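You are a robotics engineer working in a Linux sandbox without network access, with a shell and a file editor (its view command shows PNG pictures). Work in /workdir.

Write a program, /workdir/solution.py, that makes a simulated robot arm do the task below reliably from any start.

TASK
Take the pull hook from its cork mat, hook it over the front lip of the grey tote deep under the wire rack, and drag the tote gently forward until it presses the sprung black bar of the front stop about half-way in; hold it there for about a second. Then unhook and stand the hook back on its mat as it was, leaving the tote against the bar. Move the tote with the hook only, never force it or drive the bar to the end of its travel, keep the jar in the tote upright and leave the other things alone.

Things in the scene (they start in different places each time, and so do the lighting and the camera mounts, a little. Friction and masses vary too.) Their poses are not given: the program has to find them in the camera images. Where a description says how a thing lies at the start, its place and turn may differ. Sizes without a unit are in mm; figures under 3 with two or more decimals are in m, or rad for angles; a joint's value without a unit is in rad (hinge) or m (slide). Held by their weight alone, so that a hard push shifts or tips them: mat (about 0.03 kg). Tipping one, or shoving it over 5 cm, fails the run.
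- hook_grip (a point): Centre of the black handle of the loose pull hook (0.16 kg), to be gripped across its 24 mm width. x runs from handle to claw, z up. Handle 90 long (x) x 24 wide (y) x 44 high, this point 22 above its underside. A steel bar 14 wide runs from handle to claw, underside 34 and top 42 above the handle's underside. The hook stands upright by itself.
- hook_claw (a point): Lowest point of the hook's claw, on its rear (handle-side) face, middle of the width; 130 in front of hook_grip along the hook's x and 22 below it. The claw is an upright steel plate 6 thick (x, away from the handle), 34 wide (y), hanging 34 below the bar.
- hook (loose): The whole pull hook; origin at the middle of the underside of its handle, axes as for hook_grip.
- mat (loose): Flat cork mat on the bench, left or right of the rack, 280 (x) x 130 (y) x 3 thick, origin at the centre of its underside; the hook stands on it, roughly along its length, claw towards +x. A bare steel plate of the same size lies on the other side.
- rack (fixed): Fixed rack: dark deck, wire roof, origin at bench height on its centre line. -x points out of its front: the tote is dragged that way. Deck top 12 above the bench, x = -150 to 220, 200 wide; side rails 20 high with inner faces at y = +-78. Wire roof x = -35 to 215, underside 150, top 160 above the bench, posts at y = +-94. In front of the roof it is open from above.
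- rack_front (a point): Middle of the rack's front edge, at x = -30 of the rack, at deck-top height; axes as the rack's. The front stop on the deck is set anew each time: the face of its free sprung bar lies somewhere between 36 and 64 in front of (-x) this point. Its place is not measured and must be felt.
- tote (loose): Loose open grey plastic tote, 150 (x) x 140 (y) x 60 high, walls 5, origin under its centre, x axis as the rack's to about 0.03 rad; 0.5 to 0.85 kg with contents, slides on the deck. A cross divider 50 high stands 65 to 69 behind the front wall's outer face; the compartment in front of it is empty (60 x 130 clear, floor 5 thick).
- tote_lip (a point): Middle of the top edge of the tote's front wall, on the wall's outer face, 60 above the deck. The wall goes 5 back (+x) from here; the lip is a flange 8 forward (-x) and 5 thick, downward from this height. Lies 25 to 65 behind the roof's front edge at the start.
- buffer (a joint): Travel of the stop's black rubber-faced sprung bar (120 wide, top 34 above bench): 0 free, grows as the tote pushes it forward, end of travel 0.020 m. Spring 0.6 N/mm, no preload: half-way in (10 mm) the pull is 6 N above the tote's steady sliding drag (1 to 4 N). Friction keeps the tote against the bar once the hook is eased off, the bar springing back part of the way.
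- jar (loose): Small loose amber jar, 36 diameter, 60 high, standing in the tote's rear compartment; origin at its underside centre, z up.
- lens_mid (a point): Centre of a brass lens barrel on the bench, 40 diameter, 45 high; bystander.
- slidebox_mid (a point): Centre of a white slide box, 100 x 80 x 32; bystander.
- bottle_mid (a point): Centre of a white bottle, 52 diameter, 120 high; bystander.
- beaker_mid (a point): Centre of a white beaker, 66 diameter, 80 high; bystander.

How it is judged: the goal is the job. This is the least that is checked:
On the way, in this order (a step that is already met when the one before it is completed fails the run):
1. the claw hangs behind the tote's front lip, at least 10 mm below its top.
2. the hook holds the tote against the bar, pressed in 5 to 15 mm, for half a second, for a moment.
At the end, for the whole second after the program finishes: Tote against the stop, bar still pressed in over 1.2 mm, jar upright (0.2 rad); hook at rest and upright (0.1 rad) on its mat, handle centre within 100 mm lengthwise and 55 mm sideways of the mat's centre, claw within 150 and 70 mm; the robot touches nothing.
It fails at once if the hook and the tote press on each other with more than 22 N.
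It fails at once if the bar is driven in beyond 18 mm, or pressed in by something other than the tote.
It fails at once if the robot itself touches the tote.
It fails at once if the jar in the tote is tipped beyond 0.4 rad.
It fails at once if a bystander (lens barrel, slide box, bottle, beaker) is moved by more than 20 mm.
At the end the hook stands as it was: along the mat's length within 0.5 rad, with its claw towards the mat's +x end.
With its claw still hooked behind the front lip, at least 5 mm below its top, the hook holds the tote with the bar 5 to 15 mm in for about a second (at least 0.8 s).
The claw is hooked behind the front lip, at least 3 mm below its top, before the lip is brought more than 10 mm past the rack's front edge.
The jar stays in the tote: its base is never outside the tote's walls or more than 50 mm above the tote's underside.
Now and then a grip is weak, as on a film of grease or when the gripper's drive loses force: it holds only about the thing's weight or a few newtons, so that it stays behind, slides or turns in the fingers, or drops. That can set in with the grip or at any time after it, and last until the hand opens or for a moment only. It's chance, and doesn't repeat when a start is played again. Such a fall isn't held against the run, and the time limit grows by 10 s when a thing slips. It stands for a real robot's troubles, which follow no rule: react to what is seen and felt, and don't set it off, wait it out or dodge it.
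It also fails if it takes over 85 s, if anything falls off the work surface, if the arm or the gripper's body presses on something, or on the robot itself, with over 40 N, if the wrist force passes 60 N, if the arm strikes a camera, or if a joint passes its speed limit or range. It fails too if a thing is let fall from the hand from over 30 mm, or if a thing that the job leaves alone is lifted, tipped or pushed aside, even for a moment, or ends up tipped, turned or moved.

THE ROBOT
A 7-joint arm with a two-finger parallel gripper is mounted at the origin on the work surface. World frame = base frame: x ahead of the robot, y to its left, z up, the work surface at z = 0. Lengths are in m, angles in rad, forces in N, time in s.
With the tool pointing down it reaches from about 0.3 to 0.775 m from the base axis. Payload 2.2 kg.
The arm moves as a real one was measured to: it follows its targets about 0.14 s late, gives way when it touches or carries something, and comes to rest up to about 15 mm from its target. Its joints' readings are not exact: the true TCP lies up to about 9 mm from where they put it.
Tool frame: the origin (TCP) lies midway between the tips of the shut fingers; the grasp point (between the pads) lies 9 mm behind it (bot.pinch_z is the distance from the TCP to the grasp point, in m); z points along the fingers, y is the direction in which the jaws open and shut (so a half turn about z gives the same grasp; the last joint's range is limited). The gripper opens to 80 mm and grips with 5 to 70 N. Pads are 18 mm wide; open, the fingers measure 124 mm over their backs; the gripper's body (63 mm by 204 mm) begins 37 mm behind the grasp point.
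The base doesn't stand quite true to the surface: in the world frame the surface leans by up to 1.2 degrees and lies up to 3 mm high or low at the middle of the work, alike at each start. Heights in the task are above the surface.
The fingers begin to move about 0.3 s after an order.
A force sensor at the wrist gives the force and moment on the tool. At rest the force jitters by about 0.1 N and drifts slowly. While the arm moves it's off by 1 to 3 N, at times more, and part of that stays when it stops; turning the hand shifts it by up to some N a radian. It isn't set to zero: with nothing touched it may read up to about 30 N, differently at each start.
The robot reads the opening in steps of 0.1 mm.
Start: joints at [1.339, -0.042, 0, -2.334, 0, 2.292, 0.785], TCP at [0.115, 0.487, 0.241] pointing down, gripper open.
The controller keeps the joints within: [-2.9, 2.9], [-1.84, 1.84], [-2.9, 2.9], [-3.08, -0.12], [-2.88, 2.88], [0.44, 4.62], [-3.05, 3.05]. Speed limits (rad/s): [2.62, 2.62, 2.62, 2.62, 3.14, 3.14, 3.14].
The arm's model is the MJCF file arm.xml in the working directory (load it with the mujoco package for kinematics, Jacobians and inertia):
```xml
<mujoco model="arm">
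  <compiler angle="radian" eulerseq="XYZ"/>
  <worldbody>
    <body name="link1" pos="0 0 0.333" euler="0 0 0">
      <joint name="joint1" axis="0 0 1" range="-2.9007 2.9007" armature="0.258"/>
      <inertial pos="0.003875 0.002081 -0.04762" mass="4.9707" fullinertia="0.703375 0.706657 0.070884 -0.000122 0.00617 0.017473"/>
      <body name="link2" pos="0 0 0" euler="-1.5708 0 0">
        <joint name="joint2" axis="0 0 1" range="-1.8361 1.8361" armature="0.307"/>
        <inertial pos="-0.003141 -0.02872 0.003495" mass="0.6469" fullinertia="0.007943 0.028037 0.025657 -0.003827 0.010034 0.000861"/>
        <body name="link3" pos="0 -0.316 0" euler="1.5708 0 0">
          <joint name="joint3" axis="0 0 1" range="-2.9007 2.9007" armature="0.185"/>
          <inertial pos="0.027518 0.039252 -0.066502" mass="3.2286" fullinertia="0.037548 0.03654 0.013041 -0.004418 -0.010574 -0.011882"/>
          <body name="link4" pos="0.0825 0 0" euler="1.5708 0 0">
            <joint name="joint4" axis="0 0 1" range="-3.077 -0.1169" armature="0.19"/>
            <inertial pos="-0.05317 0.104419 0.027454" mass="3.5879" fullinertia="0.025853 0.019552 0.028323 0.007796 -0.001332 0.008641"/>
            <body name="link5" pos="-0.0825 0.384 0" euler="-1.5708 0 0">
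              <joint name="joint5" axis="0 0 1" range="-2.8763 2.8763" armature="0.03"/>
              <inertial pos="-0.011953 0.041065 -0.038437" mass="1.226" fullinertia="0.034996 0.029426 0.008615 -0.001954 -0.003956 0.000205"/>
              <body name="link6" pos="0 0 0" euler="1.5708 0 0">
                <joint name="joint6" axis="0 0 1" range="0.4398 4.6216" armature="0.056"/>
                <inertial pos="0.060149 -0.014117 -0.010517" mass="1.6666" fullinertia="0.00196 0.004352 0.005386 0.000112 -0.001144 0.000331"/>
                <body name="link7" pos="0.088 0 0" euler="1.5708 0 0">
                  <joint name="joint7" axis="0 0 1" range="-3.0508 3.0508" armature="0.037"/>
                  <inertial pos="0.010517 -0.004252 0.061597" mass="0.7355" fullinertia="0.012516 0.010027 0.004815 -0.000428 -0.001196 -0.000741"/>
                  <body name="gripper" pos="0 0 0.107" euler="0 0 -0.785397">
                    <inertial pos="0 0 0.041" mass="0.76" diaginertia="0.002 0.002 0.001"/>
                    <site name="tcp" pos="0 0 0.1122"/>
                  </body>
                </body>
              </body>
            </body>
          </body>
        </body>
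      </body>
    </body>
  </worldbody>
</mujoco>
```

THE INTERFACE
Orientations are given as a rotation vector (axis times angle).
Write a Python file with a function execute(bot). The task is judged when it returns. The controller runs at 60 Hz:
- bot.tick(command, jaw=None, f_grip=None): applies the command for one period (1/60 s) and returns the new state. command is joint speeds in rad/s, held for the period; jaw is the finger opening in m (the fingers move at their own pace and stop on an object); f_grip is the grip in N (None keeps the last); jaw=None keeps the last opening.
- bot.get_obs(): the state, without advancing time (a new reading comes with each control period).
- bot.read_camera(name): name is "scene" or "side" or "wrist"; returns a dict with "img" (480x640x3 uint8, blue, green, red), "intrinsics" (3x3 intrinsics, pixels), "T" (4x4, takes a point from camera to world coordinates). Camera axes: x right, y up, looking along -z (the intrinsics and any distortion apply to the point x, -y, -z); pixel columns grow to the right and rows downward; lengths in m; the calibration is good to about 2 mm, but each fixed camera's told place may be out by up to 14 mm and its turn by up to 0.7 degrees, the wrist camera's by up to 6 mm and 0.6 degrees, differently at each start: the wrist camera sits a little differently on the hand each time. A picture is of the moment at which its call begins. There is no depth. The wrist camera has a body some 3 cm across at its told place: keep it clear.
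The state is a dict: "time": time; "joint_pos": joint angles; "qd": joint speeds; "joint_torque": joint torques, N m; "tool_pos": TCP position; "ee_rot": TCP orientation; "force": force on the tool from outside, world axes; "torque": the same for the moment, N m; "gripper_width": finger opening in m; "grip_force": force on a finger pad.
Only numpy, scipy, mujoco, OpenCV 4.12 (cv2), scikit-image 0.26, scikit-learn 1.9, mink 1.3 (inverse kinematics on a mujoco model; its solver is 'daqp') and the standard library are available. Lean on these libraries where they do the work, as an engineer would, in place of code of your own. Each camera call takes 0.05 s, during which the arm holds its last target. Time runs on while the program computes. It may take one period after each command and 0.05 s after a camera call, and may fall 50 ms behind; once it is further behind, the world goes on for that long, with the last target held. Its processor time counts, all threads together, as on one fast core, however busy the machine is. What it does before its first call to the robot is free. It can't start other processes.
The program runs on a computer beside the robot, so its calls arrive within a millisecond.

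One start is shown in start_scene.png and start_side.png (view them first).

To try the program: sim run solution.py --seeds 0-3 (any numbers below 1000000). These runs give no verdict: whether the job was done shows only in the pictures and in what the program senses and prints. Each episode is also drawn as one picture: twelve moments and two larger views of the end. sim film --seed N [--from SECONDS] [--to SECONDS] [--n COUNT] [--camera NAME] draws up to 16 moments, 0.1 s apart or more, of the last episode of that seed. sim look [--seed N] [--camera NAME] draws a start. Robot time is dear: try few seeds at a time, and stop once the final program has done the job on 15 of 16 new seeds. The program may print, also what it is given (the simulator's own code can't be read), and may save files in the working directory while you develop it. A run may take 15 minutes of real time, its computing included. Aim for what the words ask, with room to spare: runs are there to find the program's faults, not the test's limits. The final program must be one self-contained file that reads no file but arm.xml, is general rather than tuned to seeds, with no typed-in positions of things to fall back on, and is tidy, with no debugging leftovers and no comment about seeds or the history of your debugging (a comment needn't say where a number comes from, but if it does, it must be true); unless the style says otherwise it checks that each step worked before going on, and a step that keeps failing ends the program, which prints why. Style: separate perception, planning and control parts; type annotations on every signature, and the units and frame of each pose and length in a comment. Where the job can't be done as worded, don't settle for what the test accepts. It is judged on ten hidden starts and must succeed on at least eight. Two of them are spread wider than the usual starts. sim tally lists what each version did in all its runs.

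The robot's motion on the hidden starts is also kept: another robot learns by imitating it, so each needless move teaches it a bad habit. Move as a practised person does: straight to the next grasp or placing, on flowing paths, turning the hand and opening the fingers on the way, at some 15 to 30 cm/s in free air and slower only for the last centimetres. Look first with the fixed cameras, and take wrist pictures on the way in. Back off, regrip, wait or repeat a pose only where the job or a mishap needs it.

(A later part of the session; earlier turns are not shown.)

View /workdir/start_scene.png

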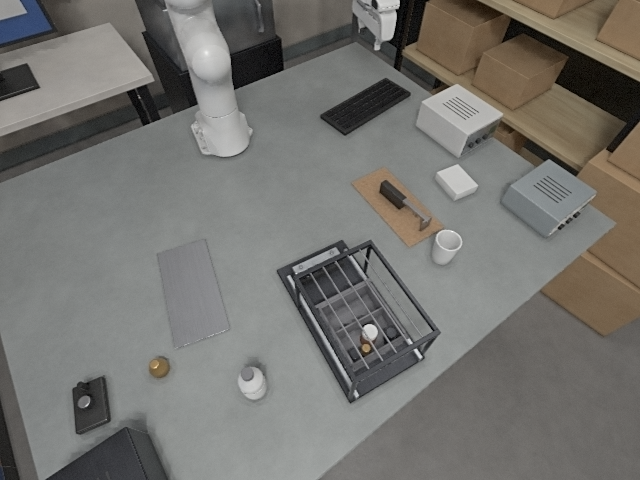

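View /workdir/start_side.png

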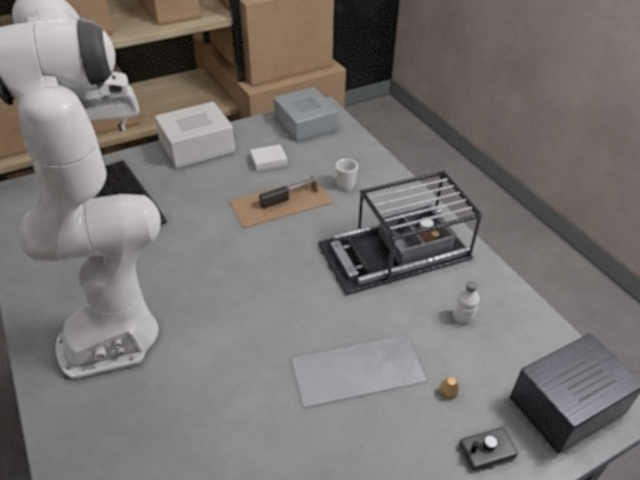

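```bash
cd /workdir; rm vis.py; cat > part1.py <<'E'
"""Drag a tote against a sprung stop with a pull hook, then put the hook back.

Units are m, rad, s and N throughout. A "pose" is a 4x4 matrix that takes points from a thing's own
frame (as the task defines it) to the world frame, unless a comment names another frame.
"""
from __future__ import annotations

import itertools
from dataclasses import dataclass, field
from typing import Any, Callable, Sequence

import cv2
import mink
import mujoco
import numpy as np
from scipy.spatial.transform import Rotation

Array = np.ndarray
Vector = Sequence[float] | Array


class StepFailed(Exception):
    """A step could not be done; the message says why."""


# ======================================================================================
# Geometry
# ======================================================================================

def make_pose(position: Vector, yaw: float = 0.0, pitch: float = 0.0, roll: float = 0.0) -> Array:
    """Pose from a position (m) and turns about z, y and x (rad), in the parent frame."""
    pose = np.eye(4)
    pose[:3, :3] = Rotation.from_euler("ZYX", [yaw, pitch, roll]).as_matrix()
    pose[:3, 3] = position
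    return pose


def apply(pose: Array, points: Vector) -> Array:
    """Points (m) of a pose's own frame, given in its parent frame."""
    return np.asarray(points) @ pose[:3, :3].T + pose[:3, 3]


def unapply(pose: Array, points: Vector) -> Array:
    """Points (m) of a pose's parent frame, given in its own frame."""
    return (np.asarray(points) - pose[:3, 3]) @ pose[:3, :3]


def yaw_of(pose: Array) -> float:
    """Heading (rad) of a pose's x axis about the parent's z."""
    return float(np.arctan2(pose[1, 0], pose[0, 0]))


def wrap(angle: float) -> float:
    """The same angle (rad) within +-pi."""
    return float((angle + np.pi) % (2 * np.pi) - np.pi)


# ======================================================================================
# Perception: things are sets of boxes whose outlines are matched to edges in the pictures
# ======================================================================================

DARK, LIGHT, CORK, STEEL, UNSEEN = range(5)  # how a box stands out from what lies behind it
Box = tuple[Vector, Vector, int]             # low corner, high corner (mm, own frame), look


class Shape:
    """A rigid set of boxes with sample points along their edges (m, own frame)."""

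    def __init__(self, boxes: Sequence[Box], spacing: float) -> None:
        self.low = np.array([box[0] for box in boxes]) / 1000
        self.high = np.array([box[1] for box in boxes]) / 1000
        rows = []
        for low, high, (_, _, look) in zip(self.low, self.high, boxes):
            for along, sign_a, sign_b in itertools.product(range(3), (-1, 1), (-1, 1)):
                length = high[along] - low[along]
                if look == UNSEEN or length < 0.004:
                    continue
                a, b = (along + 1) % 3, (along + 2) % 3
                count = max(1, round(length / spacing))
                for share in (np.arange(count) + 0.5) / count:
                    point = low.copy()
                    point[along] += share * length
                    point[a] = high[a] if sign_a > 0 else low[a]
                    point[b] = high[b] if sign_b > 0 else low[b]
                    rows.append((point, np.eye(3)[along], np.eye(3)[a] * sign_a, np.eye(3)[b] * sign_b, look))
        self.points, self.tangents, self.face_a, self.face_b, self.looks = map(np.array, zip(*rows))

    def hides(self, eye: Array, points: Array) -> Array:
        """Which points a box hides from the eye (both m, own frame)."""
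        rays = (points - eye)[:, None, :] + 1e-12
        first, second = (self.low - eye) / rays, (self.high - eye) / rays
        enter, leave = np.minimum(first, second).max(2), np.maximum(first, second).min(2)
        return ((enter < leave) & (enter < 0.997) & (leave > 0)).any(1)

    def outline(self, eye: Array) -> tuple[Array, Array, Array]:
        """Visible outline from the eye (m, own frame): points, outward unit vectors and looks."""
        rays = eye - self.points
        keep = np.flatnonzero((rays * self.face_a).sum(1) * (rays * self.face_b).sum(1) < 0)
        outward = np.cross(self.tangents[keep], rays[keep])
        outward /= np.linalg.norm(outward, axis=1, keepdims=True)
        outward *= np.sign((outward * (self.face_a + self.face_b)[keep]).sum(1, keepdims=True))
        seen = ~self.hides(eye, self.points[keep] + 0.0005 * outward)
        return self.points[keep][seen], outward[seen], self.looks[keep][seen]


def mirrored(*boxes: Box) -> list[Box]:
    """The boxes (mm, own frame) and their mirror images in y."""
    return [*boxes, *(((lo[0], -hi[1], lo[2]), (hi[0], -lo[1], hi[2]), look) for lo, hi, look in boxes)]


MAT = Shape([((-140, -65, 2), (140, 65, 3), CORK)], 0.012)
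HOOK = Shape([((-45, -12, 0), (45, 12, 44), DARK),       # handle
              ((45, -7, 34), (130, 7, 42), STEEL),       # bar
              ((130, -17, 0), (136, 17, 42), STEEL)], 0.006)  # claw
RACK = Shape([((-150, -100, 0), (220, 100, 12), DARK),   # deck
              ((-35, -100, 150), (-23, 100, 160), DARK),  # roof frame, front and back
              ((203, -100, 150), (215, 100, 160), DARK),
              *mirrored(((-23, 88, 150), (203, 100, 160), DARK),  # roof frame, side
                        ((-33, 90, 12), (-25, 98, 150), DARK),    # posts
                        ((205, 90, 12), (213, 98, 150), DARK),
                        ((-110, 78, 31), (210, 86, 32), LIGHT))], 0.012)  # top of a rail
TOTE = Shape([((-8, -70, 59), (5, 70, 60), LIGHT),       # lip; origin under the front wall's outer face
              ((65, -65, 49), (69, 65, 50), LIGHT),      # top of the divider
              ((145, -70, 59), (158, 70, 60), LIGHT)], 0.006)  # rear lip
PADS = Shape(mirrored(((-8, 41, -16), (8, 50, 0), DARK)), 0.002)  # tool frame, hand fully open


class View:
    """One picture with its camera's pose, and the things known to stand in its way."""

    def __init__(self, picture: dict[str, Any], pose: Array, blockers: Sequence[tuple[Shape, Array]] = ()) -> None:
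        self.image: Array = picture["img"]
        self.intrinsics = np.asarray(picture["intrinsics"])
        self.pose = pose
        self.eye = pose[:3, 3]  # m, world
        self.blockers = list(blockers)

    def project(self, points: Array) -> Array:
        """Pixels (column, row) of world points (m)."""
        local = unapply(self.pose, points)
        depth = np.maximum(-local[..., 2:], 1e-3)
        return local[..., :2] * (1, -1) / depth * self.intrinsics[0, 0] + self.intrinsics[:2, 2]

    def outline(self, shape: Shape, pose: Array) -> tuple[Array, Array, Array]:
        """A shape's unblocked outline: points (m, world), outward unit vectors (world) and looks."""
        points, outward, looks = shape.outline(unapply(pose, self.eye))
        points, outward = apply(pose, points), outward @ pose[:3, :3].T
        keep = np.ones(len(points), bool)
        for blocker, where in self.blockers:
            keep &= ~blocker.hides(unapply(where, self.eye), unapply(where, points))
        return points[keep], outward[keep], looks[keep]

    def sample(self, pixels: Array) -> tuple[Array, Array]:
        """Log brightness and cork-like warmth of colour at a 2-d array of pixels."""
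        colour = cv2.remap(self.image, pixels.astype(np.float32), None, cv2.INTER_LINEAR,
                           borderMode=cv2.BORDER_REPLICATE).astype(np.float32)
        blue, green, red = cv2.split(colour)
        return np.log(blue + green + red + 40), 3 * (red - blue) / (red + blue + 40)

    def inside(self, pixels: Array) -> Array:
        """Which pixels lie within the picture."""
        return ((pixels > 3) & (pixels < np.array(self.image.shape[1::-1]) - 4)).all(-1)


def contrast(looks: Array, inner: Sequence[Array], outer: Sequence[Array]) -> Array:
    """How well steps from inner to outer samples suit the look of each row."""
    brighter, warmer = outer[0] - inner[0], outer[1] - inner[1]
    result = brighter.copy()
    result[looks == LIGHT] *= -1
    result[looks == CORK] = -warmer[looks == CORK]
    result[looks == STEEL] = np.maximum(0.7 * np.abs(brighter[looks == STEEL]), warmer[looks == STEEL])
    return result


@dataclass
class Match:
    pose: Array   # thing -> world
    score: float  # 0..1, share of the outline that the picture bears out


def search(view: View, shape: Shape, poses: Sequence[Array], shifts: Array, width: float,
           limit: int = 90) -> list[Match]:
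    """For each pose the best of its shifts (m, world), best first; edges may be off by width (m)."""
    matches = []
    for pose in poses:
        points, outward, looks = view.outline(shape, pose)
        if len(points) < 8:
            continue
        pick = np.linspace(0, len(points) - 1, min(limit, len(points))).astype(int)
        ends = [view.project((points + side * width * outward)[pick, None, :] + shifts) for side in (-1, 1)]
        steps = contrast(looks[pick], view.sample(ends[0]), view.sample(ends[1]))
        scores = (np.clip(steps / 0.4, -1, 1) * view.inside(ends[0])).mean(0)
        best = int(scores.argmax())
        matches.append(Match(make_pose(shifts[best]) @ pose, float(scores[best])))
    return sorted(matches, key=lambda match: -match.score)


def grid(reach_x: float, reach_y: float, step: float, yaw: float = 0.0) -> Array:
    """Level shifts (m, world) within +-reach (m) of axes turned by yaw (rad)."""
    axes = [np.arange(-round(reach / step), round(reach / step) + 1) * step for reach in (reach_x, reach_y)]
    return apply(make_pose((0, 0, 0), yaw), np.array(list(itertools.product(*axes, [0.0]))))


def refine(view: View, shape: Shape, start: Array, spread: Vector, radii: Sequence[int] = (8, 5, 3, 3)) -> Match:
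    """Robust least-squares fit of an outline to the edges within radii (pixels) of it.

    spread is how far the start may be wrong: along (m) and about (rad) the shape's own x, y and z.
    """
    pose, offset, score = start, np.zeros(6), 0.0
    for radius in radii:
        points, outward, looks = view.outline(shape, pose)
        keep = view.inside(view.project(points))
        if keep.sum() < 8:
            return Match(start, 0.0)
        points, outward, looks = points[keep], outward[keep], looks[keep]
        pixels = view.project(points)
        tangents = view.project(points + 1e-4 * np.cross(outward, points - view.eye)) - pixels
        normals = tangents[:, ::-1] * (1, -1) / np.linalg.norm(tangents, axis=1, keepdims=True)
        normals *= np.sign((normals * (view.project(points + 1e-4 * outward) - pixels)).sum(1, keepdims=True))

        steps = np.arange(-radius - 2, radius + 3)
        profile = view.sample(pixels[:, None] + steps[:, None] * normals[:, None])
        strength = contrast(looks, [p[:, :-2] for p in profile], [p[:, 2:] for p in profile])
        left, middle, right = strength[:, :-2], strength[:, 1:-1], strength[:, 2:]
        merit = np.sqrt(middle.clip(0)) * (middle >= left) * (middle > right)
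        peak = np.arange(len(points)), (merit * np.exp(-0.5 * (steps[2:-2] / radius) ** 2)).argmax(1)
        bend = np.minimum(left[peak] - 2 * middle[peak] + right[peak], -1e-6)
        gaps = steps[2:-2][peak[1]] + (0.5 * (left[peak] - right[peak]) / bend).clip(-0.5, 0.5)
        trust = ((middle[peak] - 0.04) / 0.12).clip(0, 1) * (merit[peak] > 0)

        slopes = np.stack([((view.project(points + 1e-5 * axis) - pixels) * normals).sum(1) / 1e-5
                           for axis in pose[:3, :3].T], 1)
        jacobian = np.hstack([slopes, np.cross(unapply(pose, points), slopes)])
        prior, change = np.asarray(spread) ** -2.0, np.zeros(6)
        for scale in radius * np.array([1.0, 0.5, 0.3, 0.3]):
            weights = 0.2 * trust / (1 + ((gaps - jacobian @ change) / scale) ** 2) ** 2
            change = np.linalg.solve(jacobian.T * weights @ jacobian + np.diag(prior),
                                     jacobian.T * weights @ gaps - prior * offset)
        offset += change
        pose = pose @ make_pose(change[:3], *change[:2:-1])
        score = float((trust * (np.abs(gaps - jacobian @ change) < 1.5)).mean())
    return Match(pose, score)


FIXED = 1e-5  # spread (m or rad) of a coordinate that a fit leaves as it is


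def find_rack(view: View) -> Match:
    """The rack, anywhere ahead within the arm's reach with its front towards the arm."""
    poses = [make_pose((0.62, 0, 0), yaw) for yaw in np.arange(-0.66, 0.67, 0.06)]
    best = search(view, RACK, poses, grid(0.2, 0.3, 0.012), 0.008)[0].pose
    poses = [best @ make_pose((0, 0, 0), turn) for turn in np.arange(-0.06, 0.07, 0.02)]
    best = search(view, RACK, poses, grid(0.016, 0.016, 0.004), 0.004, 200)[0].pose
    return refine(view, RACK, best, (0.02, 0.02, 0.01, 0.015, 0.015, 0.05), (4, 3, 3))


def find_mat(view: View) -> Match:
    """The cork mat, anywhere within the arm's reach; which of its ends is +x is left open."""
    cells = grid(0.35, 0.65, 0.01) + (0.45, 0, 0)
    warmth = view.sample(view.project(cells[None]))[1].reshape(71, 131)
    bench = float(np.median(warmth))
    cork = cv2.blur((warmth > bench + 0.4).astype(np.float32), (21, 13), borderType=cv2.BORDER_CONSTANT)
    centre = cells[cork.argmax()]
    poses = [make_pose(centre, yaw) for yaw in np.arange(-np.pi / 2, np.pi / 2, 0.07)]
    best = search(view, MAT, poses, grid(0.06, 0.05, 0.006), 0.008)[0].pose
    return refine(view, MAT, best, (0.02, 0.02, FIXED, FIXED, FIXED, 0.1), (5, 3, 3))


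def find_hook_on_mat(view: View, mat: Array) -> Match:
    """The hook standing roughly along the mat, facing either end."""
    middle = make_pose((-0.045, 0, 0))  # m, hook frame: makes the hook turn about its middle
    poses = [mat @ make_pose((0, 0, 0.003), end + turn) @ middle
             for end in (0, np.pi) for turn in np.arange(-0.72, 0.73, 0.08)]
    found = search(view, HOOK, poses, grid(0.075, 0.06, 0.005, yaw_of(mat)), 0.004, 70)[:4]
    spread = (0.01, 0.01, FIXED, FIXED, FIXED, 0.1)
    fits = [(refine(view, HOOK, match.pose, spread, (3, 3, 2)), match.score) for match in found]
    return max((Match(fit.pose, (fit.score + score) / 2) for fit, score in fits), key=lambda match: match.score)


def find_tote(view: View, rack: Array) -> Match:
    """The tote (origin under its front wall's outer face) from above, through the wire roof."""
    view.blockers = [(RACK, rack)]
    shifts = np.arange(-0.045, 0.046, 0.001)[:, None] * rack[:3, 0]
    best = search(view, TOTE, [rack @ make_pose((0.01, 0, 0.012))], shifts, 0.004, 200)[0]
    view.blockers = []
    return best


def find_pads(view: View, tool: Array) -> Match:
    """Where the tool frame appears to be, from the pads of the open hand."""
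    shifts = grid(0.012, 0.009, 0.001) @ tool[:3, :3].T
    poses = [tool @ make_pose((0, 0, z)) for z in (-0.005, 0, 0.005)]
    best = search(view, PADS, poses, shifts, 0.001, 150)[0].pose
    return refine(view, PADS, best, (0.005, 0.005, 0.005, 0.005, 0.005, 0.008), (6, 4, 4))
E
cat > dbg.py <<'E'
import cv2,numpy as np,pickle
np.set_printoptions(precision=3,suppress=True,linewidth=200)
from scipy.spatial.transform import Rotation as R
def draw(v,items,size=None,zoom=3,centre=None):
    im=cv2.resize(v.image,None,fx=zoom,fy=zoom,interpolation=cv2.INTER_CUBIC)
    for (s,p),c in zip(items,[(0,255,0),(0,0,255),(255,255,0),(255,0,255)]):
        px=(v.project(v.outline(s,p)[0])+.5)*zoom-.5
        for u in px:
            if abs(u).max()<1e4: cv2.circle(im,tuple(np.round(u).astype(int)),1,c,-1)
    if size:
        c=v.project(centre)*zoom; return cv2.getRectSubPix(im,size,tuple(c))
    return im
def tile(ims,n,f):
    ims=ims+[ims[0]*0]*(-len(ims)%n); cv2.imwrite(f,np.vstack([np.hstack(ims[i:i+n]) for i in range(0,len(ims),n)]))
def ps(p): return np.r_[p[:3,3]*1e3,R.from_matrix(p[:3,:3]).as_euler('ZYX')]
def toolpose(o):
    T=np.eye(4);T[:3,:3]=R.from_rotvec(o['ee_rot']).as_matrix();T[:3,3]=o['tool_pos'];return T
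E
cat > t1.py <<'E'
from part1 import *;from dbg import *;import time
A=[];B=[];C=[]
for i in range(12):
    d=pickle.load(open(f'data/start{i}.pkl','rb'))
    for n in ('scene','side'):
        v=View(d[n],d[n]['T']);t=time.process_time();r=find_rack(v);t1=time.process_time();m=find_mat(v);h=find_hook_on_mat(v,m.pose);to=find_tote(v,r.pose)
        print(i,n[:4],ps(r.pose),'%.2f'%r.score,ps(m.pose)[[0,1,3]],'%.2f'%m.score,ps(h.pose)[[0,1,3]],'%.2f'%h.score,'lip %.0f %.2f'%(unapply(r.pose,to.pose[:3,3])[0]*1e3,to.score),'t %.2f %.2f'%(t1-t,time.process_time()-t1))
        A.append(draw(v,[(RACK,r.pose),(TOTE,to.pose)],(500,500),3,apply(r.pose,[.04,0,.07])));B.append(draw(v,[(MAT,m.pose),(HOOK,h.pose)],(440,340),3,m.pose[:3,3]))
    v=View(d['wrist'],d['wrist']['T']);T=toolpose(d['obs']);p=find_pads(v,T);print('    pads',ps(np.linalg.inv(T)@p.pose),p.score);C.append(draw(v,[(PADS,p.pose)],zoom=2)[660:,300:])
tile(A[:16],4,'pics/a.png');tile(B,4,'pics/b.png');tile(C,2,'pics/c.png')
E
python t1.py
```

View /workdir/pics/a.png

View /workdir/pics/b.png

View /workdir/pics/c.png

```text
0 scen [ 599.07  -148.463   15.404   -0.155    0.008    0.013] 0.80 [ 393.049 -348.634   -0.029] 0.84 [ 444.069 -360.752    3.086] 0.71 lip 13 0.54 t 0.97 0.66
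0 side [ 594.815 -145.814   -4.762   -0.15     0.01    -0.011] 0.72 [ 398.566 -347.305   -0.034] 0.99 [ 455.733 -357.246    3.089] 0.69 lip 13 0.59 t 1.13 1.07
    pads [-5.75   3.315 -1.008 -0.003  0.     0.001] 0.5503106117248535
1 scen [584.882 -32.918   2.327   0.134   0.002  -0.01 ] 0.59 [431.795 220.433  -0.066] 0.87 [400.562 226.2    -0.181] 0.74 lip 13 0.51 t 1.65 0.96
1 side [578.558 -36.028  -9.166   0.128   0.01   -0.01 ] 0.69 [421.978 206.789  -0.089] 0.88 [390.347 208.948  -0.145] 0.58 lip 12 0.46 t 0.94 0.78
    pads [-4.881 -3.144 -0.515 -0.004 -0.     0.001] 0.625
2 scen [625.265  88.235  -0.694  -0.122   0.009  -0.006] 0.70 [446.655 445.591  -0.1  ] 0.81 [386.071 460.606  -0.223] 0.77 lip 4 0.60 t 1.05 0.72
2 side [645.885  89.215   6.477  -0.128   0.005  -0.001] 0.68 [467.728 452.091  -0.097] 0.72 [490.492 423.871   2.911] 0.71 lip 5 0.55 t 0.89 0.69
    pads [-6.262  1.489 -0.153  0.004  0.    -0.002] 0.5647072792053223
3 scen [637.695 -62.23   -3.869   0.023   0.      0.017] 0.73 [ 377.799 -334.523   -0.058] 1.00 [ 459.247 -316.056   -2.897] 0.83 lip 22 0.65 t 0.92 0.70
3 side [644.077 -65.689  -6.772   0.017   0.009  -0.009] 0.64 [ 382.776 -336.606   -0.064] 0.89 [ 467.986 -316.035   -2.894] 0.72 lip -30 0.33 t 0.87 0.77
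    pads [-0.518  1.45  -3.525  0.001  0.     0.   ] 0.5346029996871948
4 scen [664.929   0.974  10.725  -0.126   0.009   0.009] 0.79 [525.982 259.705   0.029] 0.66 [463.469 291.314   0.076] 0.71 lip 25 0.71 t 0.99 0.72
4 side [667.46    3.316  -6.849  -0.13    0.004  -0.007] 0.66 [526.651 250.342   0.018] 0.85 [465.457 283.626   0.039] 0.54 lip 25 0.36 t 0.90 0.77
    pads [-2.06   1.249  5.93  -0.002 -0.     0.001] 0.5272523760795593
5 scen [606.637  86.5    -9.823  -0.061   0.003   0.022] 0.61 [ 362.244 -267.928   -0.122] 0.73 [ 349.995 -288.23     0.312] 0.81 lip -9 0.36 t 1.06 0.82
5 side [605.639 101.44    1.247  -0.07    0.002  -0.011] 0.70 [ 361.218 -246.776   -0.134] 0.83 [ 350.343 -266.697    0.28 ] 0.65 lip -3 0.39 t 1.44 1.18
    pads [ 1.295  2.765  4.004  0.003 -0.    -0.001] 0.5645612478256226
6 scen [661.096 -45.175   6.947  -0.031   0.005   0.02 ] 0.77 [ 326.031 -311.348   -0.011] 1.00 [ 400.122 -301.157   -2.927] 0.75 lip 17 0.73 t 1.56 0.99
6 side [670.907 -33.626   3.711  -0.044   0.001  -0.002] 0.68 [ 337.097 -295.227   -0.026] 0.97 [ 415.758 -285.957   -2.949] 0.74 lip 16 0.23 t 1.28 1.26
    pads [-2.27   2.72  -3.818 -0.003 -0.     0.001] 0.6240760087966919
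7 scen [633.598  37.773   1.741  -0.095   0.005  -0.002] 0.66 [ 453.431 -288.861    0.14 ] 0.85 [ 435.724 -269.759   -0.246] 0.78 lip 25 0.74 t 1.54 1.12
7 side [639.154  48.106 -10.31   -0.091   0.002   0.   ] 0.62 [ 462.46  -285.917    0.148] 0.86 [ 448.228 -266.045   -0.222] 0.73 lip 27 0.43 t 0.97 0.70
    pads [-2.33  -0.567 -0.537 -0.003 -0.     0.001] 0.5625
8 scen [642.788  58.075  -9.097   0.087   0.004  -0.008] 0.74 [501.091 312.341   0.106] 0.57 [428.191 326.075   0.084] 0.62 lip -3 0.64 t 0.91 0.73
8 side [629.298  53.43  -11.179   0.077   0.011   0.004] 0.75 [477.282 295.609   0.024] 0.86 [400.3   318.559   0.063] 0.51 lip -1 0.30 t 0.96 0.72
    pads [-3.246 -1.488 -1.15  -0.002  0.     0.   ] 0.6784049272537231
9 scen [632.084  40.019   7.928   0.082   0.002  -0.006] 0.71 [449.375 293.888   0.077] 0.85 [414.532 269.589   0.383] 0.85 lip -5 0.38 t 1.07 0.97
9 side [623.789  51.181  -4.897   0.089   0.007  -0.005] 0.70 [441.573 294.907   0.057] 0.86 [411.044 268.031   0.433] 0.54 lip -5 0.53 t 0.97 0.82
    pads [-2.615  3.423 -1.126  0.    -0.     0.   ] 0.6499999761581421
10 scen [645.361 -35.362   2.105  -0.109   0.012   0.   ] 0.66 [ 422.173 -314.684    0.12 ] 0.84 [ 456.724 -308.259   -3.119] 0.78 lip 6 0.57 t 0.96 0.68
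10 side [631.538 -23.906   0.792  -0.103   0.006  -0.001] 0.76 [ 413.095 -304.75     0.122] 0.96 [ 452.073 -296.48    -3.11 ] 0.62 lip 8 0.37 t 1.02 0.77
    pads [-6.679 -2.856  3.47  -0.004 -0.     0.002] 0.5502666234970093
11 scen [636.982 -98.386  -1.77   -0.128   0.012  -0.016] 0.76 [ 462.   -302.85    0.02] 0.97 [ 482.889 -289.262   -2.746] 0.83 lip 26 0.64 t 1.06 0.73
11 side [654.033 -78.29    2.184  -0.139  -0.004   0.003] 0.67 [ 479.453 -283.34     0.017] 0.96 [ 508.833 -269.281   -2.78 ] 0.66 lip 27 0.23 t 0.99 0.85
    pads [-6.615  2.183  1.408 -0.002 -0.     0.001] 0.6325824856758118
```

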